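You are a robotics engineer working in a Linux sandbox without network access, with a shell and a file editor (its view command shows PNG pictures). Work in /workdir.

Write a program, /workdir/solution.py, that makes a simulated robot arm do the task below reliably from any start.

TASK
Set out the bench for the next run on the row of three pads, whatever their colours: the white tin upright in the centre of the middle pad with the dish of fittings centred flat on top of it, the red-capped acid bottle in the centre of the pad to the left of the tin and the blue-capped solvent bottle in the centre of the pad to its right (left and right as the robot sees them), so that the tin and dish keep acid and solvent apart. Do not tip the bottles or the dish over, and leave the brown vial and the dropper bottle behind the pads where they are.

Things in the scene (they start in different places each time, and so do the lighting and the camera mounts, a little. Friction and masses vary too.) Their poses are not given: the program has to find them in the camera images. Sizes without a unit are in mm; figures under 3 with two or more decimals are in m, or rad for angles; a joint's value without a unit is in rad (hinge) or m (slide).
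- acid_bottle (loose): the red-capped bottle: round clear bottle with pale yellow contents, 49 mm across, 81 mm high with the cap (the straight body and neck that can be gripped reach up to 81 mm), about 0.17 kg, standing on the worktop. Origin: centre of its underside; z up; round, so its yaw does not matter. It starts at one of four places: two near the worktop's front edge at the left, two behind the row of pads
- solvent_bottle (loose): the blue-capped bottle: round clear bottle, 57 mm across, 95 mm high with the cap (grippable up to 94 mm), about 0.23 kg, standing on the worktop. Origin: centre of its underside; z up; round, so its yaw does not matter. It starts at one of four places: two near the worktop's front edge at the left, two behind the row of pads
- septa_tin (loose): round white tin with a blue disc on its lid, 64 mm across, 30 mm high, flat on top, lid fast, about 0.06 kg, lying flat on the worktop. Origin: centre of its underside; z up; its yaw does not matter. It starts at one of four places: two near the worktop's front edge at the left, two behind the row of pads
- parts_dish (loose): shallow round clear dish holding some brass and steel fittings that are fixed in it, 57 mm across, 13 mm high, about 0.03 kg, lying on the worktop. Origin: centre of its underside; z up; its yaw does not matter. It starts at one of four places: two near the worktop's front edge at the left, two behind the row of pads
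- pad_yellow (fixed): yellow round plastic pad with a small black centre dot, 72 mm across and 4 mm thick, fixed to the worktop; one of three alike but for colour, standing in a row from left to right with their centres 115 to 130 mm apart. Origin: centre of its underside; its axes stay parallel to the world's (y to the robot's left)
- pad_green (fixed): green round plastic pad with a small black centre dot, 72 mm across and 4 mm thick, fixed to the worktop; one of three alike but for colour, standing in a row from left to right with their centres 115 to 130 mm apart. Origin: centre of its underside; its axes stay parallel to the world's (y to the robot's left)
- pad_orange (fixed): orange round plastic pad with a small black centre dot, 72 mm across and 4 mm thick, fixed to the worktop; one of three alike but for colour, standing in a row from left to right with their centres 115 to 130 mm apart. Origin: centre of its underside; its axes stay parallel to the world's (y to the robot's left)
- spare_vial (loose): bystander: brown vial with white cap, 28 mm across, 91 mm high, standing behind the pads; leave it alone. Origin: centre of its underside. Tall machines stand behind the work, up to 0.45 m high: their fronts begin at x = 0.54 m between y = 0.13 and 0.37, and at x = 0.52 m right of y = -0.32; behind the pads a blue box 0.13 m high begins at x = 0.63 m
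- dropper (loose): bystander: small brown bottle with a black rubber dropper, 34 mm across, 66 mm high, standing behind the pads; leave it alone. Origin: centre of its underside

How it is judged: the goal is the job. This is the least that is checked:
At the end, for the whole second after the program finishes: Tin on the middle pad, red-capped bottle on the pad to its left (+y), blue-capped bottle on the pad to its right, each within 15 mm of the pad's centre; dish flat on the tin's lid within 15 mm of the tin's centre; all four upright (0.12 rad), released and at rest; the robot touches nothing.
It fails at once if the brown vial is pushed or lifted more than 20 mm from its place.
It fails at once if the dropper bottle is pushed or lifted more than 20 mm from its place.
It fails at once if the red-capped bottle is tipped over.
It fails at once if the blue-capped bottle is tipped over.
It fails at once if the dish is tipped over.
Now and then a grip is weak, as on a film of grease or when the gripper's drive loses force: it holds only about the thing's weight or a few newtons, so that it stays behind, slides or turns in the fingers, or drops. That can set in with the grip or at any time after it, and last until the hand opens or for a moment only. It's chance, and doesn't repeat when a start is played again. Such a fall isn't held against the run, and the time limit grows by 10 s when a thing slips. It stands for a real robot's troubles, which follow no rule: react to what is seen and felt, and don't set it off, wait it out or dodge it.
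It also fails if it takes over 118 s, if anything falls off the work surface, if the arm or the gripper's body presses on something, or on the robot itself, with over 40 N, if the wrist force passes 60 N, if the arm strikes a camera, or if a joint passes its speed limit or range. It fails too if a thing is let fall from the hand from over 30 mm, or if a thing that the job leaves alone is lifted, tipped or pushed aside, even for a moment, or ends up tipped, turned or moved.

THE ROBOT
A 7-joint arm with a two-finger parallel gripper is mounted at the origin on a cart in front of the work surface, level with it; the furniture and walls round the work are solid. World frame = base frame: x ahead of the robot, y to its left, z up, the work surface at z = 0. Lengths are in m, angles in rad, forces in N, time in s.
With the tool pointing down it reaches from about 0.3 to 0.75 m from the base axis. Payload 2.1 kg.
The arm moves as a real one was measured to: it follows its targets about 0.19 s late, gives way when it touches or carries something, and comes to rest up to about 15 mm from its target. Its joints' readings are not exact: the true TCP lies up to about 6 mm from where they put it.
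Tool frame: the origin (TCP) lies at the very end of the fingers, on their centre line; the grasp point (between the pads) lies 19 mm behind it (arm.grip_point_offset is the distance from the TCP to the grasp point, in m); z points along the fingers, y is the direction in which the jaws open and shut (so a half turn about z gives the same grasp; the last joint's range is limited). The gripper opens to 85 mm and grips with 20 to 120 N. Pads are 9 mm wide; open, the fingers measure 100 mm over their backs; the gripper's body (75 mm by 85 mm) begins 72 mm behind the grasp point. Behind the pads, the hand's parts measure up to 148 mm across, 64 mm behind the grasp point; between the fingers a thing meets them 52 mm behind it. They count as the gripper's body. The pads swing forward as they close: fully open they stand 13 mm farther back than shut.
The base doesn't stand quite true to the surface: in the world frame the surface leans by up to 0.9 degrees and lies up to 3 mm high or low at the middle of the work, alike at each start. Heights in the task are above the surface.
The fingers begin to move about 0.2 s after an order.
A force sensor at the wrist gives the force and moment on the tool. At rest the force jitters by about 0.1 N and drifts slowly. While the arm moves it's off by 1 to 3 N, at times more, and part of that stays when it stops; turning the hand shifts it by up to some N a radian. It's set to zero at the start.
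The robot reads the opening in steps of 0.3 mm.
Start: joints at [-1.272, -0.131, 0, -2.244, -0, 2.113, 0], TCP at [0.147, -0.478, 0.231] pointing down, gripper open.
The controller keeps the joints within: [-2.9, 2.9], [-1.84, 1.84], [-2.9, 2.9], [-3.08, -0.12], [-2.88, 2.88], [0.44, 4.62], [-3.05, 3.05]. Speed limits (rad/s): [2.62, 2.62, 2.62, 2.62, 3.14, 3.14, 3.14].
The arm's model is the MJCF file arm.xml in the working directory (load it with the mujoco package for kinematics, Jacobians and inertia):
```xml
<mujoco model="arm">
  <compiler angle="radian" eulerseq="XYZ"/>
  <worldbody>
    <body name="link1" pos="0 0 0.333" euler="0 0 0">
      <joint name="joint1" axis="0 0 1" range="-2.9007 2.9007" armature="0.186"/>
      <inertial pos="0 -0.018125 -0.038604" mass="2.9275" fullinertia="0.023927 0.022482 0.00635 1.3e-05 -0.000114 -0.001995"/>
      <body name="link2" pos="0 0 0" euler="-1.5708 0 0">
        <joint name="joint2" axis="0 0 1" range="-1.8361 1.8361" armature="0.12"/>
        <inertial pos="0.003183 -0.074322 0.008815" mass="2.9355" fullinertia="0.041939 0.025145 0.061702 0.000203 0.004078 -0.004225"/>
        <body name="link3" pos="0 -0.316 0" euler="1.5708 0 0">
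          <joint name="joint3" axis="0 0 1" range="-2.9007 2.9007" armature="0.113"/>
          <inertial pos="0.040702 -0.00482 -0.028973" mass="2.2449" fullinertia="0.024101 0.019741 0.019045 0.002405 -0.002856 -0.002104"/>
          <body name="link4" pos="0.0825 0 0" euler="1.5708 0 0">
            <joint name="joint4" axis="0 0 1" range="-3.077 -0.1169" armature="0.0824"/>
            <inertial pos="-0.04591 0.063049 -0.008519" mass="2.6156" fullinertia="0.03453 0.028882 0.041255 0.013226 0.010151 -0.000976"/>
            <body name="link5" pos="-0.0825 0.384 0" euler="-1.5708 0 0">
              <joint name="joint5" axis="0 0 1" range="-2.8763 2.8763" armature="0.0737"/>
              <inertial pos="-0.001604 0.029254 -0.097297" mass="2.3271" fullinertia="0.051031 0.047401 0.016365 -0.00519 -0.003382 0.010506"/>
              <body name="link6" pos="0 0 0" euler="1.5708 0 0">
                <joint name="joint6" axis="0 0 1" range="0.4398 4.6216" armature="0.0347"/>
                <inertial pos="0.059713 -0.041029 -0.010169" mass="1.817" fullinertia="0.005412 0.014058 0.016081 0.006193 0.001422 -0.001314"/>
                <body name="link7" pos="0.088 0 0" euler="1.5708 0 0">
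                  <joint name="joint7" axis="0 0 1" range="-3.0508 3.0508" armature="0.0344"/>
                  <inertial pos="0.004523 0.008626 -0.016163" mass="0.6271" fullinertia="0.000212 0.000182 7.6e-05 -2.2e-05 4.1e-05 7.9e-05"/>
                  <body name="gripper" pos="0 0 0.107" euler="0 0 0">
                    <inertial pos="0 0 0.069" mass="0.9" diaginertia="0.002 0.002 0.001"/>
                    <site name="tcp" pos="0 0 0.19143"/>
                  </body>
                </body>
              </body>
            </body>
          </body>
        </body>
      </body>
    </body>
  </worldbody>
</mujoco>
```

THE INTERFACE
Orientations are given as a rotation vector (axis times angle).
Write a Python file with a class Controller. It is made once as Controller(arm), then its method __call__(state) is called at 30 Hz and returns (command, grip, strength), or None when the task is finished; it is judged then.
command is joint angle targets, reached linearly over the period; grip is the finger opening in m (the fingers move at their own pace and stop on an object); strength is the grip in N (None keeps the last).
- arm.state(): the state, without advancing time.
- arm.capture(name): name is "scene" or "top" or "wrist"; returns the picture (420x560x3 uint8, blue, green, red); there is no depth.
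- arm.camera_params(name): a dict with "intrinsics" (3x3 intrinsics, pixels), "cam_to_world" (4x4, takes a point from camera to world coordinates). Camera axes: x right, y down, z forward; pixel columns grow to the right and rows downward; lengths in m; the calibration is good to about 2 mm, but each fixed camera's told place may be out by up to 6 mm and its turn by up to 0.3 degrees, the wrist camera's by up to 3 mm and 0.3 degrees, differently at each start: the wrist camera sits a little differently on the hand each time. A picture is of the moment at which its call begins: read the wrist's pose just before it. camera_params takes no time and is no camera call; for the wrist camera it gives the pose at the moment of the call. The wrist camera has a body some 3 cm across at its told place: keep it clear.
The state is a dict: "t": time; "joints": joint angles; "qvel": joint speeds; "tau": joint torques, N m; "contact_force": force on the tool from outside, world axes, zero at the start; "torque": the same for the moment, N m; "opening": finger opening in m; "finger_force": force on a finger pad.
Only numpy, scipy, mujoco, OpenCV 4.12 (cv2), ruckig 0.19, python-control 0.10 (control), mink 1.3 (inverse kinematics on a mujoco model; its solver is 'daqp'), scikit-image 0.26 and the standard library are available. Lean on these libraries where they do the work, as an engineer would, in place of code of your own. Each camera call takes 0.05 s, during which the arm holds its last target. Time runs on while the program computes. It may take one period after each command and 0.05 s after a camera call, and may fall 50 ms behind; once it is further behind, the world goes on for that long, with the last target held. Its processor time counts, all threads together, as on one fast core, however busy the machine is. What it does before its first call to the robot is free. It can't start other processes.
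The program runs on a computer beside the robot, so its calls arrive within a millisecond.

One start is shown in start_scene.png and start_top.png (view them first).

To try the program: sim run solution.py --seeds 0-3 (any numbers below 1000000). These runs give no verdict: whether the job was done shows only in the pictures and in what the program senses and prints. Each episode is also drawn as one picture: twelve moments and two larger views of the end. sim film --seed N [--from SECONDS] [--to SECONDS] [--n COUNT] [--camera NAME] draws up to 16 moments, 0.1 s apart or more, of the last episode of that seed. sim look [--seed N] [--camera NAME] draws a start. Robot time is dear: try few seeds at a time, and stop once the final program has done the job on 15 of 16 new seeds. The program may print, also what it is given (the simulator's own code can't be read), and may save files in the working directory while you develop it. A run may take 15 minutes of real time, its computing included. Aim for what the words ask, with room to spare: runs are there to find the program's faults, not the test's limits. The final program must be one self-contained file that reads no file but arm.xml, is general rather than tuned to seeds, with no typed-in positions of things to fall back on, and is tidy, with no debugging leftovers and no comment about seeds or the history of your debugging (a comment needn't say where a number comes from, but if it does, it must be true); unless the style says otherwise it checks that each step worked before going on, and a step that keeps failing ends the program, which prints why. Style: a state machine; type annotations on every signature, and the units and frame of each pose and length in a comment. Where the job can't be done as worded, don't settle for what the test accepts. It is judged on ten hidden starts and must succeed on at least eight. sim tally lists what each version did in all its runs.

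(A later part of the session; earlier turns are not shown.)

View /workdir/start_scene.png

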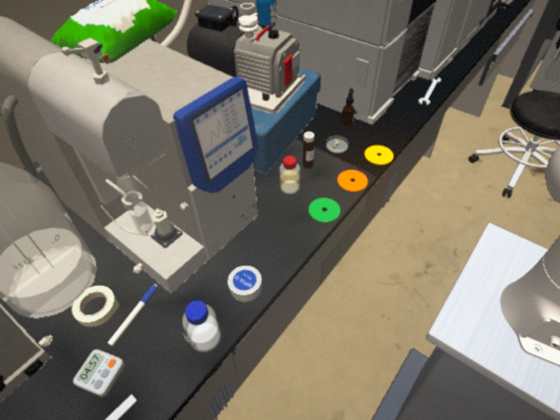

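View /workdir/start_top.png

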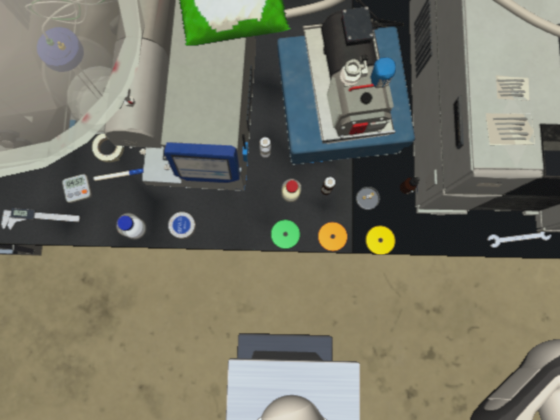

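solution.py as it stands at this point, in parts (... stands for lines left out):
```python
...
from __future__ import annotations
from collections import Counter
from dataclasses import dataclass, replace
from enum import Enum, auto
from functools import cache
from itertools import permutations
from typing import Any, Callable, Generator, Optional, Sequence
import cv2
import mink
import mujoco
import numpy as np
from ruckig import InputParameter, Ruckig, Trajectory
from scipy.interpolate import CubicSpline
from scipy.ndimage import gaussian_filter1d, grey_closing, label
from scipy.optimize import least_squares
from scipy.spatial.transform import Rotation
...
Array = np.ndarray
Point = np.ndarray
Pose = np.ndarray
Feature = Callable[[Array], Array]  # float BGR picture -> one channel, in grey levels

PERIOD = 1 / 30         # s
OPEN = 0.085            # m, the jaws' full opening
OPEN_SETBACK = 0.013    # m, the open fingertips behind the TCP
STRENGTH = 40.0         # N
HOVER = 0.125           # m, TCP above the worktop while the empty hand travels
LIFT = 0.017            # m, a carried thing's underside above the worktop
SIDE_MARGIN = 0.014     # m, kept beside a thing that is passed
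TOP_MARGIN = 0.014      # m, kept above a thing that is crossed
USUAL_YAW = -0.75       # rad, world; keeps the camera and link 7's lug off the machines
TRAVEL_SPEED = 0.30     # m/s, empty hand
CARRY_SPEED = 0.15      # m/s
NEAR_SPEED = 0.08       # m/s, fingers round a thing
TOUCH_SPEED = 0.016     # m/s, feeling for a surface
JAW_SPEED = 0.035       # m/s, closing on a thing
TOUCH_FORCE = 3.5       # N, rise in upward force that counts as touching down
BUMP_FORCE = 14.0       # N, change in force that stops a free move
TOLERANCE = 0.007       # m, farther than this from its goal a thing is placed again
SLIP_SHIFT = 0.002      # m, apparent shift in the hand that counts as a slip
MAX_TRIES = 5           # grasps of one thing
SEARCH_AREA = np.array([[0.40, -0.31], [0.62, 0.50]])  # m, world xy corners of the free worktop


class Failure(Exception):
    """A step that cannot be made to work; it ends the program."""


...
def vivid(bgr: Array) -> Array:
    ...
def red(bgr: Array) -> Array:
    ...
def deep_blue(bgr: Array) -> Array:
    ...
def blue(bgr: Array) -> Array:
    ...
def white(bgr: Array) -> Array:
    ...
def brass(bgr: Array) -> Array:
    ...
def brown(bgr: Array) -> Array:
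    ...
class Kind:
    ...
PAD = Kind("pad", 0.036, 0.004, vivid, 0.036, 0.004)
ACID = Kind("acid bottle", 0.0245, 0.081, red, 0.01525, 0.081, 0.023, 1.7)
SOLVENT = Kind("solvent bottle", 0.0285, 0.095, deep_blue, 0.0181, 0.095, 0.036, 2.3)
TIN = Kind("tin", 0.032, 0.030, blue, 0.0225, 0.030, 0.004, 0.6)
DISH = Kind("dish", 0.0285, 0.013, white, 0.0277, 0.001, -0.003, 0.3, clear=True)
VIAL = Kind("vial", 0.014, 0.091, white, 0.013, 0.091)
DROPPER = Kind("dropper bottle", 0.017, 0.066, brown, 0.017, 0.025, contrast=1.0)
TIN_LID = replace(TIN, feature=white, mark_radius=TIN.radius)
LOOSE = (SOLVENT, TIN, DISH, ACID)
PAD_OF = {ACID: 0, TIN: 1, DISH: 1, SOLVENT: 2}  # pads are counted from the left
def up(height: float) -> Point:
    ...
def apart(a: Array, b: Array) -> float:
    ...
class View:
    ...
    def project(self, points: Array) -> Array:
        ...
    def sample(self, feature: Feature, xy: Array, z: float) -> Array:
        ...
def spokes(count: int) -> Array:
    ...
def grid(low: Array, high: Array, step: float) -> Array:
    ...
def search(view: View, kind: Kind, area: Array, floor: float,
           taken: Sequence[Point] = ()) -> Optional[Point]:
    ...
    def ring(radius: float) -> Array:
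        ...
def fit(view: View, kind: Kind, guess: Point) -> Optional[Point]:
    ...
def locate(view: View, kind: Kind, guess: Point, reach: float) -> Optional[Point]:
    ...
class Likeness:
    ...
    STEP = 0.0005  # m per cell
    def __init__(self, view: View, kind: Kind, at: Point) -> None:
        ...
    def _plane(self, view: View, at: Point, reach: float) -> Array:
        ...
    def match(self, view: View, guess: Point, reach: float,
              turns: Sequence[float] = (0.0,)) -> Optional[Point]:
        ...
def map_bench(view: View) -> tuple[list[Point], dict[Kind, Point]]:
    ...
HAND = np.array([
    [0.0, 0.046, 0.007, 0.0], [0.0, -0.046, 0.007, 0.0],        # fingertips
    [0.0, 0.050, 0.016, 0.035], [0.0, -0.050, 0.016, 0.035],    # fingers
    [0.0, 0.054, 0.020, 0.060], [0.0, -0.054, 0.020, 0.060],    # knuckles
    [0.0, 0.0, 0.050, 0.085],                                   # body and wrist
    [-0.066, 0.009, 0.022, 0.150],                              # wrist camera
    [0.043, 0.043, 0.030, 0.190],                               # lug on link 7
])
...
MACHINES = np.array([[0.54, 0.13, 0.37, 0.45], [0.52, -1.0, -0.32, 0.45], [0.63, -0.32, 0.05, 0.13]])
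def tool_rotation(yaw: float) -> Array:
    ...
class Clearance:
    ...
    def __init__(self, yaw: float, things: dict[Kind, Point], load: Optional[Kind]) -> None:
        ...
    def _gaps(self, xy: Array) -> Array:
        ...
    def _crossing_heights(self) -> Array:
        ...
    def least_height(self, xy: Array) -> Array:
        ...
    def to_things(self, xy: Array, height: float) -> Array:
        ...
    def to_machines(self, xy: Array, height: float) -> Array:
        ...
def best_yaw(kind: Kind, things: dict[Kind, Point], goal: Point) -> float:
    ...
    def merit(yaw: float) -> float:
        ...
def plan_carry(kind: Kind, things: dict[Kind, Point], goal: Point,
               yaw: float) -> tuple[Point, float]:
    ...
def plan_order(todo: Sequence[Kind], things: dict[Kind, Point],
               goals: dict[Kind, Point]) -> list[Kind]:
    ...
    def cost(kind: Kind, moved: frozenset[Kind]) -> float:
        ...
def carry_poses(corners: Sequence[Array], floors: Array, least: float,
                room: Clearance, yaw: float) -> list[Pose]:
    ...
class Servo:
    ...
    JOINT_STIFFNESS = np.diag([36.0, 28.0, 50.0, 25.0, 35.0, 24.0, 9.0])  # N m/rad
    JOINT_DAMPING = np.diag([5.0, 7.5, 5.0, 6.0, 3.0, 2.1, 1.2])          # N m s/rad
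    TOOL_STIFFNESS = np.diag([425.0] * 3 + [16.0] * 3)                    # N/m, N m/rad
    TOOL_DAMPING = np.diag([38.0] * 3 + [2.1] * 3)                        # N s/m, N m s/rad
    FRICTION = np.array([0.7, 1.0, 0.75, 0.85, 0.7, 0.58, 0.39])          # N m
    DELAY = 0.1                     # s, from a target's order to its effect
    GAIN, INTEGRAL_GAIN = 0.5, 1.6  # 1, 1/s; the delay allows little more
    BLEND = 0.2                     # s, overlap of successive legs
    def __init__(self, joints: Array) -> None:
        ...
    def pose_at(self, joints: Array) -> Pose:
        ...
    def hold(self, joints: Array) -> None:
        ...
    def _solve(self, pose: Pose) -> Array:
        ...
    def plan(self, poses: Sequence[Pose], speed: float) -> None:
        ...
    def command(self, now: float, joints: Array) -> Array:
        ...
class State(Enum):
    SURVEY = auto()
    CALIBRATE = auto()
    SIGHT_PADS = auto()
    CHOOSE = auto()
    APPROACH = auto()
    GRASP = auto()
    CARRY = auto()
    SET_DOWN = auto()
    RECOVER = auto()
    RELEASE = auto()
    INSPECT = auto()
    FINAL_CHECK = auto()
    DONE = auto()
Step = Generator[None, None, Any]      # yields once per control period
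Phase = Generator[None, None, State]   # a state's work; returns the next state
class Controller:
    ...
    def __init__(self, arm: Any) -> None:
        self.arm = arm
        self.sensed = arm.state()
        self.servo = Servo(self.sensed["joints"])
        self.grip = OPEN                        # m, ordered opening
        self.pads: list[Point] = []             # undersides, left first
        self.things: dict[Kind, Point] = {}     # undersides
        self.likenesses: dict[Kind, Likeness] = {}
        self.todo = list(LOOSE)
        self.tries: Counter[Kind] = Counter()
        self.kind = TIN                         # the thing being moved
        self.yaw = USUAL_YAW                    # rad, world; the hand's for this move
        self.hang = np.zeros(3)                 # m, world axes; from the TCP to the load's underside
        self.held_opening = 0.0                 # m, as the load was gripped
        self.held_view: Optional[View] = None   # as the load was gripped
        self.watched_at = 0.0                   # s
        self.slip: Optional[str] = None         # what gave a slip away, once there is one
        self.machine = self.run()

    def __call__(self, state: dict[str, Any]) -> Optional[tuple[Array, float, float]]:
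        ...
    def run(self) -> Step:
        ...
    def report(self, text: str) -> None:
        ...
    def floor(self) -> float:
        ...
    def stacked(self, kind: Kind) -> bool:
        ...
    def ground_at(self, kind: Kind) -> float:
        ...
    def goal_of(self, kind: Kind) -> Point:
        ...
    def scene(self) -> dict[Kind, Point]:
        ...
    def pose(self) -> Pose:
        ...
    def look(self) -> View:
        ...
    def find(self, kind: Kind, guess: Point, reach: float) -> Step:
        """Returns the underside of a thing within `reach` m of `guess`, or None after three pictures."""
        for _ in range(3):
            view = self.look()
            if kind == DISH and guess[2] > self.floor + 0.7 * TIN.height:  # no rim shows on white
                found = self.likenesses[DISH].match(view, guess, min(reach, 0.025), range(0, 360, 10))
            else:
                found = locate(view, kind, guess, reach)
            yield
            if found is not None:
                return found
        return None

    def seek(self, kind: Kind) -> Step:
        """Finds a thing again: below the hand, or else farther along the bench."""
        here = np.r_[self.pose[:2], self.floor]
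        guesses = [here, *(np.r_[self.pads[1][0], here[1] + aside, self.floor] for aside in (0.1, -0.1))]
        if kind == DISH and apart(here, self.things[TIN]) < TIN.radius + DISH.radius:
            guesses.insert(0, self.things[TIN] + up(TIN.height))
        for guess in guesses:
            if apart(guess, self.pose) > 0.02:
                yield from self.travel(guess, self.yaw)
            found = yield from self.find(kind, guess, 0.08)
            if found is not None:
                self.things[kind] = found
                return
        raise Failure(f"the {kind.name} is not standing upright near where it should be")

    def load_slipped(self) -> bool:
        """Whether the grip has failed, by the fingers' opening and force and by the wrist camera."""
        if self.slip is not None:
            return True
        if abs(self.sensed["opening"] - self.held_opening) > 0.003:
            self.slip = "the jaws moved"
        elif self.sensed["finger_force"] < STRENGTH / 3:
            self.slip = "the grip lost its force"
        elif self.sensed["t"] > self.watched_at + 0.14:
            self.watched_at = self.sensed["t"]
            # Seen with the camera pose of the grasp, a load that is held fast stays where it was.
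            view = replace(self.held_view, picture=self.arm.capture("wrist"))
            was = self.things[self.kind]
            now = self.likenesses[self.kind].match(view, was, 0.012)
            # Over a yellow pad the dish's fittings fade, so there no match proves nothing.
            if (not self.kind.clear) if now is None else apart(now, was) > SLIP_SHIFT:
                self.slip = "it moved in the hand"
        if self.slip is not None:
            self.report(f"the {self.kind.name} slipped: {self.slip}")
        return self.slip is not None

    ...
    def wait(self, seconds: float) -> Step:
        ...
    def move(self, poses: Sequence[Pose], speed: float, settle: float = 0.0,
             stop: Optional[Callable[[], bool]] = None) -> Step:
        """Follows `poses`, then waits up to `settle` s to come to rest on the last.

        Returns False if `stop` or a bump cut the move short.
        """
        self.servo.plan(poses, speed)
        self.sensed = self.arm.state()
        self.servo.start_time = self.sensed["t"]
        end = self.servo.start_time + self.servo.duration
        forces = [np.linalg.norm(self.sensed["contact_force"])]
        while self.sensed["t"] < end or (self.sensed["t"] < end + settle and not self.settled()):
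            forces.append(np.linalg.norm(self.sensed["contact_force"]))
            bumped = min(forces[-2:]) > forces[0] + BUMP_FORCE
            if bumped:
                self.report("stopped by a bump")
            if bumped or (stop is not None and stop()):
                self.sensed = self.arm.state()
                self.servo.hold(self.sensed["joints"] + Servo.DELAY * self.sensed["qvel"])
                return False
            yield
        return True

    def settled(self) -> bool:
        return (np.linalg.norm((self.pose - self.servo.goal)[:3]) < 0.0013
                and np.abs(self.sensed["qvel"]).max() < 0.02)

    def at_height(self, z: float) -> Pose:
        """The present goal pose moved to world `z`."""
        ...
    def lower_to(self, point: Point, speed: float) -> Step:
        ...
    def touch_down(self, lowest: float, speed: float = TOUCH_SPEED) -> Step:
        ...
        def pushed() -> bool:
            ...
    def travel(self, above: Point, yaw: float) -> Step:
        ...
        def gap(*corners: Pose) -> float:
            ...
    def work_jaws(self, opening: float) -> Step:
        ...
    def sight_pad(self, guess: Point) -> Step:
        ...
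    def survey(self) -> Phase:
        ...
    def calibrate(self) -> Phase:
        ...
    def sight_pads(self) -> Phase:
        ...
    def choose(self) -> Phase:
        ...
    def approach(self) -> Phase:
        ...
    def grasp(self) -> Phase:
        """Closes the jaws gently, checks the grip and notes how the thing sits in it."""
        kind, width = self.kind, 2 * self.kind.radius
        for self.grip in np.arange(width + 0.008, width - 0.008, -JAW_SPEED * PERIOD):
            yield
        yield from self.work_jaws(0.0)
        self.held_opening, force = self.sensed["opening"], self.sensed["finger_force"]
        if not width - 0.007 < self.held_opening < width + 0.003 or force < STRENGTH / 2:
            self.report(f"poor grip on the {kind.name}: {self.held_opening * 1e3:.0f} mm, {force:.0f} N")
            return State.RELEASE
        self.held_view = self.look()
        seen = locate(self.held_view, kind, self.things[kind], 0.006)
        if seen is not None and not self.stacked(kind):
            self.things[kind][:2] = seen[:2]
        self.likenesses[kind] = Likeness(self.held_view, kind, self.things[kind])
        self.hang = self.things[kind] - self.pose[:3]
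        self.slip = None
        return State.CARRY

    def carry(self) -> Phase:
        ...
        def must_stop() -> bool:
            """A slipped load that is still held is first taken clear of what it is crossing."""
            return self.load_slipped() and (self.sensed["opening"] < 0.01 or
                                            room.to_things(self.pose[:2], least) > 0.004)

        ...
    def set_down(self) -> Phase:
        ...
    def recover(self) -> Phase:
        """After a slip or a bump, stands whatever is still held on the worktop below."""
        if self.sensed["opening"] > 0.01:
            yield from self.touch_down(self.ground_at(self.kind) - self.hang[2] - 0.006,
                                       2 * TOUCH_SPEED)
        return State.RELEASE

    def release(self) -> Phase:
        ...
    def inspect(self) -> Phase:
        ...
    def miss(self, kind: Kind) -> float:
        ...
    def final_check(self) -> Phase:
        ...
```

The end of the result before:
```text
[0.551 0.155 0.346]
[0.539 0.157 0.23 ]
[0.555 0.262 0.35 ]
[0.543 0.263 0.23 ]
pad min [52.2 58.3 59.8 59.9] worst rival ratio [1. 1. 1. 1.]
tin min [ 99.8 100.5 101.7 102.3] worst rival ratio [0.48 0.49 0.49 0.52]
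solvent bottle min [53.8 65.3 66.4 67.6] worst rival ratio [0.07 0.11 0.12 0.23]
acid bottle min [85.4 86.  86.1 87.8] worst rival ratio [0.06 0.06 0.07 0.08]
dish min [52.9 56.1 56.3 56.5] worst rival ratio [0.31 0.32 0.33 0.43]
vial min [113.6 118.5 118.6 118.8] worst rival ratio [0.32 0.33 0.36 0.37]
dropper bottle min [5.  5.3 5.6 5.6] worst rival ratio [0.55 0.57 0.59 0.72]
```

```bash
cd /workdir; python - <<'E'
s=open('solution.py').read()
def rep(a,b):
    global s
    assert s.count(a)==1,(s.count(a),a); s=s.replace(a,b)
rep("[[0.40, -0.31], [0.62, 0.50]]","[[0.40, -0.32], [0.63, 0.50]]")
rep("HOVER = 0.125 ","WEAK_GRIP = 28.0        # N, on a finger pad; less than this is not trusted\nHOVER = 0.125 ")
rep('< STRENGTH / 3:','< WEAK_GRIP:')
rep("width - 0.007 < self.held_opening < width + 0.003 or force < STRENGTH / 2","width - 0.009 < self.held_opening < width + 0.003 or force < WEAK_GRIP")
rep("        self.likenesses: dict[Kind, Likeness] = {}\n","        self.fittings: Optional[Likeness] = None  # the dish's, from its first grasp\n")
rep("        self.watched_at = 0.0 ","        self.held_likeness: Optional[Likeness] = None\n        self.watched_at = 0.0 ")
rep("self.likenesses[DISH].match(","self.fittings.match(")
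rep("if kind == DISH and apart(here, self.things[TIN]) < TIN.radius + DISH.radius:","if (kind == DISH and self.fittings is not None\n                and apart(here, self.things[TIN]) < TIN.radius + DISH.radius):")
rep("self.likenesses[self.kind].match(","self.held_likeness.match(")
rep("        self.likenesses[kind] = Likeness(self.held_view, kind, self.things[kind])\n","""        self.held_likeness = Likeness(self.held_view, kind, self.things[kind])
        if kind == DISH and self.fittings is None:
            self.fittings = self.held_likeness
""")
rep('''self.servo.hold(self.sensed["joints"] + Servo.DELAY * self.sensed["qvel"])''','self.servo.hold(self.stopping_joints())')
rep('''    def settled(self)''','''    def stopping_joints(self) -> Array:
        """Where the arm would come to rest if it were stopped now."""
        return self.sensed["joints"] + Servo.DELAY * self.sensed["qvel"]

    def settled(self)''')
rep('''            return self.load_slipped() and (self.sensed["opening"] < 0.01 or
                                            room.to_things(self.pose[:2], least) > 0.004)
''','''            return self.load_slipped() and (self.sensed["opening"] < EMPTY or room.to_things(
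                self.servo.pose_at(self.stopping_joints())[:2], least) > SIDE_MARGIN / 2)
''')
rep("OPEN_SETBACK = 0.013","EMPTY = 0.010           # m, jaws closer than this hold nothing\nOPEN_SETBACK = 0.013")
rep('''        if self.sensed["opening"] > 0.01:
            yield from self.touch_down(self.ground_at(self.kind) - self.hang[2] - 0.006,
                                       2 * TOUCH_SPEED)
''','''        resting = self.ground_at(self.kind) - self.hang[2]
        if self.sensed["opening"] > EMPTY and self.servo.goal[2] > resting + 0.045:
            yield from self.move([self.at_height(resting + 0.035)], NEAR_SPEED)
        if self.sensed["opening"] > EMPTY:
            yield from self.touch_down(resting - 0.006, 2 * TOUCH_SPEED)
''')
open('solution.py','w').write(s)
E
cat solution.py; awk 'length>105' solution.py | wc -l
```

```text
"""Sets out the bench: tin and dish on the middle pad, acid to its left, solvent to its right.

The top camera gives a coarse map, the wrist camera the exact place of each thing and pad.
Things are carried just above the worktop, and are watched in the hand on the way.

Units: m, rad, s and N unless a comment says otherwise. "World" is the arm's base frame
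(x ahead, y left, z up). A Point is (x, y, z) in the world. A Pose is the TCP's Point and the
heading of the tool's x axis about world z, with the tool pointing straight down.
"""
from __future__ import annotations

from collections import Counter
from dataclasses import dataclass, replace
from enum import Enum, auto
from functools import cache
from itertools import permutations
from typing import Any, Callable, Generator, Optional, Sequence

import cv2
import mink
import mujoco
import numpy as np
from ruckig import InputParameter, Ruckig, Trajectory
from scipy.interpolate import CubicSpline
from scipy.ndimage import gaussian_filter1d, grey_closing, label
from scipy.optimize import least_squares
from scipy.spatial.transform import Rotation

cv2.setNumThreads(1)

Array = np.ndarray
Point = np.ndarray
Pose = np.ndarray
Feature = Callable[[Array], Array]  # float BGR picture -> one channel, in grey levels

PERIOD = 1 / 30         # s
OPEN = 0.085            # m, the jaws' full opening
EMPTY = 0.010           # m, jaws closer than this hold nothing
OPEN_SETBACK = 0.013    # m, the open fingertips behind the TCP
STRENGTH = 40.0         # N
WEAK_GRIP = 28.0        # N, on a finger pad; less than this is not trusted
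HOVER = 0.125           # m, TCP above the worktop while the empty hand travels
LIFT = 0.017            # m, a carried thing's underside above the worktop
SIDE_MARGIN = 0.014     # m, kept beside a thing that is passed
TOP_MARGIN = 0.014      # m, kept above a thing that is crossed
USUAL_YAW = -0.75       # rad, world; keeps the camera and link 7's lug off the machines
TRAVEL_SPEED = 0.30     # m/s, empty hand
CARRY_SPEED = 0.15      # m/s
NEAR_SPEED = 0.08       # m/s, fingers round a thing
TOUCH_SPEED = 0.016     # m/s, feeling for a surface
JAW_SPEED = 0.035       # m/s, closing on a thing
TOUCH_FORCE = 3.5       # N, rise in upward force that counts as touching down
BUMP_FORCE = 14.0       # N, change in force that stops a free move
TOLERANCE = 0.007       # m, farther than this from its goal a thing is placed again
SLIP_SHIFT = 0.002      # m, apparent shift in the hand that counts as a slip
MAX_TRIES = 5           # grasps of one thing
SEARCH_AREA = np.array([[0.40, -0.32], [0.63, 0.50]])  # m, world xy corners of the free worktop


class Failure(Exception):
    """A step that cannot be made to work; it ends the program."""


# ---------------------------------------------------------------- the things


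def vivid(bgr: Array) -> Array:
    return np.maximum(bgr[..., 1], bgr[..., 2]) - bgr[..., 0]


def red(bgr: Array) -> Array:
    return np.maximum(bgr[..., 2] - bgr[..., 1] - np.abs(bgr[..., 1] - bgr[..., 0]), 0)


def deep_blue(bgr: Array) -> Array:
    return np.maximum(bgr[..., 0] - np.maximum(bgr[..., 1], bgr[..., 2]), 0)


def blue(bgr: Array) -> Array:
    return bgr[..., 0] - bgr[..., 2]


def white(bgr: Array) -> Array:
    return np.minimum(np.minimum(bgr[..., 0], bgr[..., 1]), bgr[..., 2])


def brass(bgr: Array) -> Array:
    return np.maximum(np.minimum(bgr[..., 1], bgr[..., 2]) - bgr[..., 0], 0)


def brown(bgr: Array) -> Array:
    return (bgr[..., 2] - bgr[..., 1]) * (bgr[..., 2] < 110)


@dataclass(frozen=True)
class Kind:
    """An upright round thing, known by its mark: a level disc that stands out in a feature."""

    name: str
    radius: float              # m
    height: float              # m
    feature: Feature
    mark_radius: float         # m
    mark_height: float         # m, above the underside
    grip_height: float = 0.0   # m, TCP above the underside when gripped
    weight: float = 0.0        # N
    contrast: float = 12.0     # grey levels, the least step round the mark
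    clear: bool = False        # measured by its rim, a thin bright line, instead of by its mark


PAD = Kind("pad", 0.036, 0.004, vivid, 0.036, 0.004)
ACID = Kind("acid bottle", 0.0245, 0.081, red, 0.01525, 0.081, 0.023, 1.7)
SOLVENT = Kind("solvent bottle", 0.0285, 0.095, deep_blue, 0.0181, 0.095, 0.036, 2.3)
TIN = Kind("tin", 0.032, 0.030, blue, 0.0225, 0.030, 0.004, 0.6)
DISH = Kind("dish", 0.0285, 0.013, white, 0.0277, 0.001, -0.003, 0.3, clear=True)
VIAL = Kind("vial", 0.014, 0.091, white, 0.013, 0.091)
DROPPER = Kind("dropper bottle", 0.017, 0.066, brown, 0.017, 0.025, contrast=1.0)
TIN_LID = replace(TIN, feature=white, mark_radius=TIN.radius)
LOOSE = (SOLVENT, TIN, DISH, ACID)
PAD_OF = {ACID: 0, TIN: 1, DISH: 1, SOLVENT: 2}  # pads are counted from the left


def up(height: float) -> Point:
    """World vector of `height` m straight up."""
    return np.array([0.0, 0.0, height])


def apart(a: Array, b: Array) -> float:
    """Level distance in m between two world points or poses."""
    return float(np.hypot(a[0] - b[0], a[1] - b[1]))


# ---------------------------------------------------------------- seeing


@dataclass(frozen=True)
class View:
    """A picture and the camera it was taken with."""

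    picture: Array
    intrinsics: Array     # 3x3, px
    cam_to_world: Array   # 4x4, m

    def project(self, points: Array) -> Array:
        """Pixels (column, row) of world points."""
        local = (points - self.cam_to_world[:3, 3]) @ self.cam_to_world[:3, :3]
        pixels = local @ self.intrinsics.T
        return pixels[..., :2] / pixels[..., 2:]

    def sample(self, feature: Feature, xy: Array, z: float) -> Array:
        """The feature at a 2-D array of world points `xy` on the level plane at world `z`."""
        pixels = self.project(np.dstack([xy, np.full(xy.shape[:2], z)])).astype(np.float32)
        return feature(cv2.remap(self.picture.astype(np.float32), pixels, None,
                                 cv2.INTER_LINEAR, borderMode=cv2.BORDER_REPLICATE))


def spokes(count: int) -> Array:
    """Unit vectors evenly spread round a circle."""
    angles = np.arange(count) * 2 * np.pi / count
    return np.c_[np.cos(angles), np.sin(angles)]


def grid(low: Array, high: Array, step: float) -> Array:
    """World xy points `step` m apart between two corners, indexed [x, y]."""
    axes = [np.arange(a, b + step / 2, step) for a, b in zip(low, high)]
    return np.dstack(np.meshgrid(*axes, indexing="ij"))


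def search(view: View, kind: Kind, area: Array, floor: float,
           taken: Sequence[Point] = ()) -> Optional[Point]:
    """Underside of the best match to a mark within `area` (world xy corners), if there is one.

    The thing is taken to stand at world z `floor`, and clear of the `taken` points.
    """
    step, band, rim = 0.0015, 0.0035, 30  # m per cell; m each side of the edge; border cells
    cells = grid(area[0] - rim * step, area[1] + rim * step, step)
    plane = cv2.GaussianBlur(view.sample(kind.feature, cells, floor + kind.mark_height), (3, 3), 0)
    cells = cells[rim:-rim, rim:-rim]
    rows, columns = cells.shape[:2]

    def ring(radius: float) -> Array:
        offsets = rim + np.rint(spokes(16) * radius / step).astype(int)
        return np.dstack([plane[i:i + rows, j:j + columns] for i, j in offsets])

    steps = np.sort(ring(kind.mark_radius - band) - ring(kind.mark_radius + band))
    score = steps[..., 2:8].mean(axis=-1)  # the weaker half: only a whole circle scores
    for point in taken:
        score[np.linalg.norm(cells - point[:2], axis=-1) < kind.radius + 0.028] = 0
    best = np.unravel_index(score.argmax(), score.shape)
    return np.r_[cells[best], floor] if score[best] > kind.contrast else None


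def fit(view: View, kind: Kind, guess: Point) -> Optional[Point]:
    """Underside of a thing within a few mm of `guess`; its outline's size tells its height."""
    radius, height = ((kind.radius - 0.0005, kind.height) if kind.clear
                      else (kind.mark_radius, kind.mark_height))  # m
    directions = spokes(72)
    radii = radius + np.linspace(-0.004, 0.004, 81)  # m
    centre = guess + up(height)
    profiles = view.sample(kind.feature, centre[:2] + directions[:, None] * radii[:, None], centre[2])
    if kind.clear:
        response = -gaussian_filter1d(profiles, 5, axis=1, order=2, mode="nearest", truncate=6) * 5
        peak = response.argmax(axis=1)
    else:  # the innermost strong fall: beyond a cap's top comes its darker side
        response = -gaussian_filter1d(profiles, 5, axis=1, order=1, mode="nearest")
        strong = response >= 0.4 * response.max(axis=1, keepdims=True)
        peak = (strong & (np.diff(response, axis=1, append=0) <= 0)).argmax(axis=1)
    sharp = response.max(axis=1) > kind.contrast / 30
    if sharp.mean() < 0.5:
        return None
    edge = (directions * radii[peak, None])[sharp]
    circle = least_squares(lambda c: np.linalg.norm(edge - c[:2], axis=1) - c[2],
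                           [0.0, 0.0, radius], loss="cauchy", f_scale=0.0003)
    if np.sum(np.abs(circle.fun) < 0.0007) < 0.5 * len(directions):
        return None
    eye = view.cam_to_world[:3, 3]
    ray = centre + np.r_[circle.x[:2], 0.0] - eye
    return eye + ray * radius / circle.x[2] - up(height)


def locate(view: View, kind: Kind, guess: Point, reach: float) -> Optional[Point]:
    """Underside of a thing that stands within `reach` m of `guess`, from a close view."""
    found = search(view, kind, guess[:2] + np.array([[-reach], [reach]]), guess[2])
    for _ in range(2):
        found = None if found is None else fit(view, kind, found)
    return found if found is not None and abs(found[2] - guess[2]) < 0.015 else None


class Likeness:
    """A patch of a thing as seen from above, to know it by again: its mark, or a dish's fittings."""

    STEP = 0.0005  # m per cell

    def __init__(self, view: View, kind: Kind, at: Point) -> None:
        # Half the patch's width and its height above the thing's underside, in m.
        self.feature, self.half, self.height = (
            (brass, 0.019, 0.005) if kind.clear
            else (kind.feature, kind.mark_radius + 0.002, kind.mark_height))
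        self.patch = self._plane(view, at, 0.0)

    def _plane(self, view: View, at: Point, reach: float) -> Array:
        half = self.STEP * round((self.half + reach) / self.STEP)
        cells = grid(at[:2] - half, at[:2] + half, self.STEP)
        return view.sample(self.feature, cells, at[2] + self.height)

    def match(self, view: View, guess: Point, reach: float,
              turns: Sequence[float] = (0.0,)) -> Optional[Point]:
        """Underside of a good match within `reach` m of `guess`, turned by any of `turns` degrees."""
        plane = self._plane(view, guess, reach)
        middle = (len(self.patch) - 1) / 2
        scores = np.max([cv2.matchTemplate(plane, cv2.warpAffine(
            self.patch, cv2.getRotationMatrix2D((middle, middle), float(turn), 1.0),
            self.patch.shape, borderMode=cv2.BORDER_REPLICATE), cv2.TM_CCOEFF_NORMED)
            for turn in turns], axis=0)
        best = np.array(np.unravel_index(scores.argmax(), scores.shape))
        shift = (best - (len(scores) - 1) / 2) * self.STEP
        return guess + np.r_[shift, 0.0] if scores.max() > 0.65 else None


def map_bench(view: View) -> tuple[list[Point], dict[Kind, Point]]:
    """Rough undersides of the pads (left first) and of the things, from the top camera."""
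    taken: list[Point] = []
    for kind in (PAD, PAD, PAD, TIN_LID, SOLVENT, ACID, DISH, VIAL, DROPPER):
        found = search(view, kind, SEARCH_AREA, 0.0, taken)
        if found is None:
            raise Failure(f"the top camera does not show the {kind.name}")
        taken.append(found)
    pads = sorted(taken[:3], key=lambda pad: -pad[1])
    if not all(0.105 < apart(a, b) < 0.14 for a, b in zip(pads, pads[1:])):
        raise Failure("the pads seen do not stand in a row")
    return pads, dict(zip((TIN, SOLVENT, ACID, DISH, VIAL, DROPPER), taken[3:]))


# ---------------------------------------------------------------- keeping clear

# The hand as upright columns: x, y and radius in the tool frame, lower end above the TCP (m).
HAND = np.array([
    [0.0, 0.046, 0.007, 0.0], [0.0, -0.046, 0.007, 0.0],        # fingertips
    [0.0, 0.050, 0.016, 0.035], [0.0, -0.050, 0.016, 0.035],    # fingers
    [0.0, 0.054, 0.020, 0.060], [0.0, -0.054, 0.020, 0.060],    # knuckles
    [0.0, 0.0, 0.050, 0.085],                                   # body and wrist
    [-0.066, 0.009, 0.022, 0.150],                              # wrist camera
    [0.043, 0.043, 0.030, 0.190],                               # lug on link 7
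])
# The machines and the blue box: front x, least y, greatest y (world) and height (m).
MACHINES = np.array([[0.54, 0.13, 0.37, 0.45], [0.52, -1.0, -0.32, 0.45], [0.63, -0.32, 0.05, 0.13]])


def tool_rotation(yaw: float) -> Array:
    """Tool-to-world rotation of a downward tool whose x axis has heading `yaw`."""
    c, s = np.cos(yaw), np.sin(yaw)
    return np.array([[c, s, 0.0], [s, -c, 0.0], [0.0, 0.0, -1.0]])


class Clearance:
    """Room round the hand at one yaw, with or without a load, among standing things.

    The methods take an array of TCP places (world xy); heights are above the worktop, in m.
    """

    def __init__(self, yaw: float, things: dict[Kind, Point], load: Optional[Kind]) -> None:
        self.columns = HAND if load is None else np.vstack(
            [HAND, [0.0, 0.0, load.radius, -load.grip_height]])
        self.offsets = self.columns[:, :2] @ tool_rotation(yaw)[:2, :2].T  # m, world axes
        # Rows of world x, world y, radius and top (m).
        self.posts = np.array([[*at[:2], kind.radius, kind.height + max(at[2], 0.0)]
                               for kind, at in things.items() if kind != load])

    def _gaps(self, xy: Array) -> Array:
        """Level gaps in m, indexed [..., column, post]."""
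        delta = (xy[..., None, :] + self.offsets)[..., None, :] - self.posts[:, :2]
        return np.hypot(delta[..., 0], delta[..., 1]) - self.columns[:, 2:3] - self.posts[:, 2]

    def _crossing_heights(self) -> Array:
        """TCP heights at which each column clears each post's top."""
        return self.posts[:, 3] + TOP_MARGIN - self.columns[:, 3:4]

    def least_height(self, xy: Array) -> Array:
        """The TCP height needed to cross whatever is too near to be passed."""
        return np.where(self._gaps(xy) < SIDE_MARGIN, self._crossing_heights(), 0).max((-1, -2))

    def to_things(self, xy: Array, height: float) -> Array:
        """The least level gap to a thing with the TCP at `height`."""
        return np.where(self._crossing_heights() > height, self._gaps(xy), 1.0).min((-1, -2))

    def to_machines(self, xy: Array, height: float) -> Array:
        """The least level gap to a machine with the TCP at `height`."""
        centres = (xy[..., None, :] + self.offsets)[..., None, :]
< truncated lines 329-625 >
...ere, *(np.r_[self.pads[1][0], here[1] + aside, self.floor] for aside in (0.1, -0.1))]
        if (kind == DISH and self.fittings is not None
                and apart(here, self.things[TIN]) < TIN.radius + DISH.radius):
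            guesses.insert(0, self.things[TIN] + up(TIN.height))
        for guess in guesses:
            if apart(guess, self.pose) > 0.02:
                yield from self.travel(guess, self.yaw)
            found = yield from self.find(kind, guess, 0.08)
            if found is not None:
                self.things[kind] = found
                return
        raise Failure(f"the {kind.name} is not standing upright near where it should be")

    def load_slipped(self) -> bool:
        """Whether the grip has failed, by the fingers' opening and force and by the wrist camera."""
        if self.slip is not None:
            return True
        if abs(self.sensed["opening"] - self.held_opening) > 0.003:
            self.slip = "the jaws moved"
        elif self.sensed["finger_force"] < WEAK_GRIP:
            self.slip = "the grip lost its force"
        elif self.sensed["t"] > self.watched_at + 0.14:
            self.watched_at = self.sensed["t"]
            # Seen with the camera pose of the grasp, a load that is held fast stays where it was.
            view = replace(self.held_view, picture=self.arm.capture("wrist"))
            was = self.things[self.kind]
            now = self.held_likeness.match(view, was, 0.012)
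            # Over a yellow pad the dish's fittings fade, so there no match proves nothing.
            if (not self.kind.clear) if now is None else apart(now, was) > SLIP_SHIFT:
                self.slip = "it moved in the hand"
        if self.slip is not None:
            self.report(f"the {self.kind.name} slipped: {self.slip}")
        return self.slip is not None

    # ------------------------------------------------------------ motions

    def wait(self, seconds: float) -> Step:
        end = self.sensed["t"] + seconds
        while self.sensed["t"] < end:
            yield

    def move(self, poses: Sequence[Pose], speed: float, settle: float = 0.0,
             stop: Optional[Callable[[], bool]] = None) -> Step:
        """Follows `poses`, then waits up to `settle` s to come to rest on the last.

        Returns False if `stop` or a bump cut the move short.
        """
        self.servo.plan(poses, speed)
        self.sensed = self.arm.state()
        self.servo.start_time = self.sensed["t"]
        end = self.servo.start_time + self.servo.duration
        forces = [np.linalg.norm(self.sensed["contact_force"])]
        while self.sensed["t"] < end or (self.sensed["t"] < end + settle and not self.settled()):
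            forces.append(np.linalg.norm(self.sensed["contact_force"]))
            bumped = min(forces[-2:]) > forces[0] + BUMP_FORCE
            if bumped:
                self.report("stopped by a bump")
            if bumped or (stop is not None and stop()):
                self.sensed = self.arm.state()
                self.servo.hold(self.stopping_joints())
                return False
            yield
        return True

    def stopping_joints(self) -> Array:
        """Where the arm would come to rest if it were stopped now."""
        return self.sensed["joints"] + Servo.DELAY * self.sensed["qvel"]

    def settled(self) -> bool:
        return (np.linalg.norm((self.pose - self.servo.goal)[:3]) < 0.0013
                and np.abs(self.sensed["qvel"]).max() < 0.02)

    def at_height(self, z: float) -> Pose:
        """The present goal pose moved to world `z`."""
        return np.r_[self.servo.goal[:2], z, self.servo.goal[3]]

    def lower_to(self, point: Point, speed: float) -> Step:
        """Brings the TCP over a point and straight down to it; returns whether it got there."""
        above = np.r_[point[:2], self.servo.goal[2], self.yaw]
        return (yield from self.move([above, np.r_[point, self.yaw]], speed, settle=0.5))

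    def touch_down(self, lowest: float, speed: float = TOUCH_SPEED) -> Step:
        """Lowers the TCP until it is pushed back, to world z `lowest` at most; returns whether it was."""
        forces = []
        for _ in range(3):
            forces.append(self.sensed["contact_force"][2])
            yield
        rest = np.mean(forces)

        def pushed() -> bool:
            forces.append(self.sensed["contact_force"][2])
            return min(forces[-2:]) > rest + TOUCH_FORCE

        return not (yield from self.move([self.at_height(lowest)], speed, stop=pushed))

    def travel(self, above: Point, yaw: float) -> Step:
        """Takes the empty hand to hover over a point, swinging wide of the machines."""
        goal = np.r_[above[:2], self.floor + HOVER, yaw]
        rooms = [Clearance(heading, self.things, None) for heading in (self.servo.goal[3], yaw)]

        def gap(*corners: Pose) -> float:
            xy = np.vstack([np.linspace(a[:2], b[:2], 20) for a, b in zip(corners, corners[1:])])
            return min(room.to_machines(xy, HOVER).min() for room in rooms)

        start = self.at_height(max(self.servo.goal[2], self.floor + HOVER))
        wanted = min(gap(start, start), gap(goal, goal), 0.025) - 0.003  # m
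        routes = [[goal]] + [[(start + goal) / 2 - [swing, 0, 0, 0], goal]
                             for swing in (0.03, 0.06, 0.09, 0.12)]
        route = next((r for r in routes if gap(start, *r) >= wanted), routes[-1])
        if not (yield from self.move([start, *route], TRAVEL_SPEED, settle=0.5)):
            raise Failure("the hand's way is blocked")

    def work_jaws(self, opening: float) -> Step:
        """Orders an opening in m and waits until the fingers stand still."""
        self.grip = opening
        yield from self.wait(0.25)
        readings = []
        while len(readings) < 45 and (len(readings) < 4 or np.ptp(readings[-4:]) > 0.0005):
            readings.append(self.sensed["opening"])
            yield

    def sight_pad(self, guess: Point) -> Step:
        """Returns the underside of the pad below the hand."""
        found = yield from self.find(PAD, guess, 0.04)
        if found is None:
            raise Failure("the wrist camera does not show a pad")
        return found

    # ------------------------------------------------------------ states

    def survey(self) -> Phase:
        """Maps the bench from the top camera."""
        for attempts_left in (2, 1, 0):
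            params = self.arm.camera_params("top")
            view = View(self.arm.capture("top"), params["intrinsics"], params["cam_to_world"])
            try:
                self.pads, self.things = map_bench(view)
                break
            except Failure:
                if not attempts_left:
                    raise
                yield
        return State.CALIBRATE

    def calibrate(self) -> Phase:
        """Shifts the map to agree with the wrist camera, and measures how the tool leans.

        Seen from two heights, a pad seems to move if the tool is not as upright as the joints read.
        """
        yield from self.travel(self.pads[2], USUAL_YAW)
        far = yield from self.sight_pad(self.pads[2])
        shift = far - self.pads[2]
        self.pads = [pad + shift for pad in self.pads]
        self.things = {kind: at + shift for kind, at in self.things.items()}
        low = max(0.03, Clearance(USUAL_YAW, self.scene(), None).least_height(far[:2]))  # m
        if not (yield from self.lower_to(far + up(low), CARRY_SPEED)):
            raise Failure("the way down to the pad is blocked")
        near = yield from self.sight_pad(far)
        drift = (near - far) / max(HOVER - low, 0.05)
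        self.servo.lean = Rotation.from_rotvec([drift[1], -drift[0], 0.0]).as_matrix()
        return State.SIGHT_PADS

    def sight_pads(self) -> Phase:
        """Measures each pad from straight above it and shifts the things' places along with them."""
        shifts = []
        for i in (2, 1, 0):
            yield from self.travel(self.pads[i], USUAL_YAW)
            shifts.append((yield from self.sight_pad(self.pads[i])) - self.pads[i])
            self.pads[i] = self.pads[i] + shifts[-1]
        self.things = {kind: at + np.mean(shifts, axis=0) for kind, at in self.things.items()}
        return State.CHOOSE

    def choose(self) -> Phase:
        """Picks the next thing to move and the hand's yaw for it."""
        if not self.todo:
            return State.FINAL_CHECK
        goals = {kind: self.goal_of(kind) - up(self.floor) for kind in self.todo}
        self.kind = plan_order(self.todo, self.scene(), goals)[0]
        self.yaw = best_yaw(self.kind, self.scene(), goals[self.kind])
        self.tries[self.kind] += 1
        if self.tries[self.kind] > MAX_TRIES:
            raise Failure(f"the {self.kind.name} is not in place after {MAX_TRIES} tries")
        yield
        return State.APPROACH

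    def approach(self) -> Phase:
        """Looks at the thing from above, then from close by, and lowers the open hand round it."""
        kind = self.kind
        yield from self.travel(self.things[kind], self.yaw)
        found = yield from self.find(kind, self.things[kind], 0.025)
        if found is None:
            return State.INSPECT
        if not (yield from self.lower_to(found + up(kind.height + 0.012), CARRY_SPEED)):
            return State.RELEASE
        closer = yield from self.find(kind, found, 0.008)
        self.things[kind] = found = found if closer is None else closer
        if not (yield from self.lower_to(found + up(kind.grip_height), NEAR_SPEED)):
            return State.RELEASE
        if kind == DISH:  # too shallow to trust the camera's height: feel for what it stands on
            if (yield from self.touch_down(found[2] - OPEN_SETBACK - 0.012)):
                found[2] = np.clip(self.pose[2] + OPEN_SETBACK, found[2] - 0.01, found[2] + 0.005)
            yield from self.move([np.r_[found + up(kind.grip_height), self.yaw]], NEAR_SPEED, 0.5)
        return State.GRASP

    def grasp(self) -> Phase:
        """Closes the jaws gently, checks the grip and notes how the thing sits in it."""
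        kind, width = self.kind, 2 * self.kind.radius
        for self.grip in np.arange(width + 0.008, width - 0.008, -JAW_SPEED * PERIOD):
            yield
        yield from self.work_jaws(0.0)
        self.held_opening, force = self.sensed["opening"], self.sensed["finger_force"]
        if not width - 0.009 < self.held_opening < width + 0.003 or force < WEAK_GRIP:
            self.report(f"poor grip on the {kind.name}: {self.held_opening * 1e3:.0f} mm, {force:.0f} N")
            return State.RELEASE
        self.held_view = self.look()
        seen = locate(self.held_view, kind, self.things[kind], 0.006)
        if seen is not None and not self.stacked(kind):
            self.things[kind][:2] = seen[:2]
        self.held_likeness = Likeness(self.held_view, kind, self.things[kind])
        if kind == DISH and self.fittings is None:
            self.fittings = self.held_likeness
        self.hang = self.things[kind] - self.pose[:3]
        self.slip = None
        return State.CARRY

    def carry(self) -> Phase:
        """Lifts the load and takes it to just above its goal, watching it all the way."""
        kind, scene, goal = self.kind, self.scene(), self.goal_of(self.kind)
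        corner, _ = plan_carry(kind, scene, goal, self.yaw)
        room = Clearance(self.yaw, scene, kind)
        least = kind.grip_height + LIFT
        floors = np.array([self.ground_at(kind), self.pads[PAD_OF[kind]][2]])
        poses = carry_poses([self.servo.goal[:2], corner, (goal - self.hang)[:2]],
                            floors - self.hang[2] - kind.grip_height, least, room, self.yaw)

        def must_stop() -> bool:
            """A slipped load that is still held is first taken clear of what it is crossing."""
            return self.load_slipped() and (self.sensed["opening"] < EMPTY or room.to_things(
                self.servo.pose_at(self.stopping_joints())[:2], least) > SIDE_MARGIN / 2)

        self.servo.load = kind.weight
        lifted = self.at_height(self.servo.goal[2] + LIFT)
        if not (yield from self.move([lifted], NEAR_SPEED, settle=0.2, stop=self.load_slipped)):
            return State.RECOVER
        if not (yield from self.move(poses, CARRY_SPEED, settle=0.4, stop=must_stop)):
            return State.RECOVER
        return State.SET_DOWN

    def set_down(self) -> Phase:
        """Lowers the load until its goal bears it."""
        resting = (self.goal_of(self.kind) - self.hang)[2]
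        if self.servo.goal[2] > resting + 0.02:
            yield from self.move([self.at_height(resting + 0.012)], NEAR_SPEED, stop=self.load_slipped)
        if not (yield from self.touch_down(resting - 0.014)):
            self.report(f"felt no support under the {self.kind.name}")
        return State.RELEASE

    def recover(self) -> Phase:
        """After a slip or a bump, stands whatever is still held on the worktop below."""
        resting = self.ground_at(self.kind) - self.hang[2]
        if self.sensed["opening"] > EMPTY and self.servo.goal[2] > resting + 0.045:
            yield from self.move([self.at_height(resting + 0.035)], NEAR_SPEED)
        if self.sensed["opening"] > EMPTY:
            yield from self.touch_down(resting - 0.006, 2 * TOUCH_SPEED)
        return State.RELEASE

    def release(self) -> Phase:
        """Opens the jaws and draws the hand straight up."""
        self.servo.load = 0.0
        if self.grip < OPEN:
            yield from self.work_jaws(OPEN)
        if self.sensed["opening"] < OPEN - 0.004:
            raise Failure("the jaws do not open")
        clear = self.at_height(max(self.floor + HOVER, self.servo.goal[2]))
        if not (yield from self.move([clear], CARRY_SPEED, settle=0.3)):
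            raise Failure("the hand is caught")
        return State.INSPECT

    def inspect(self) -> Phase:
        """Finds the thing under the hand and decides whether it is in place."""
        yield from self.seek(self.kind)
        if self.miss(self.kind) < TOLERANCE:
            self.todo.remove(self.kind)
        return State.CHOOSE

    def miss(self, kind: Kind) -> float:
        """Reports and returns how far in m a thing was last seen from its goal."""
        distance = apart(self.things[kind], self.goal_of(kind))
        self.report(f"the {kind.name} is {distance * 1e3:.1f} mm from its goal")
        return distance

    def final_check(self) -> Phase:
        """Looks along the row once more; whatever has been moved since is placed again."""
        self.yaw = USUAL_YAW
        row = [SOLVENT, TIN, DISH, ACID] if self.kind == SOLVENT else [ACID, TIN, DISH, SOLVENT]
        for kind in row:
            yield from self.travel(self.things[kind], self.yaw)
            yield from self.seek(kind)
            if self.miss(kind) > TOLERANCE + 0.002:
                self.todo.append(kind)
                return State.CHOOSE
        return State.DONE
1
```

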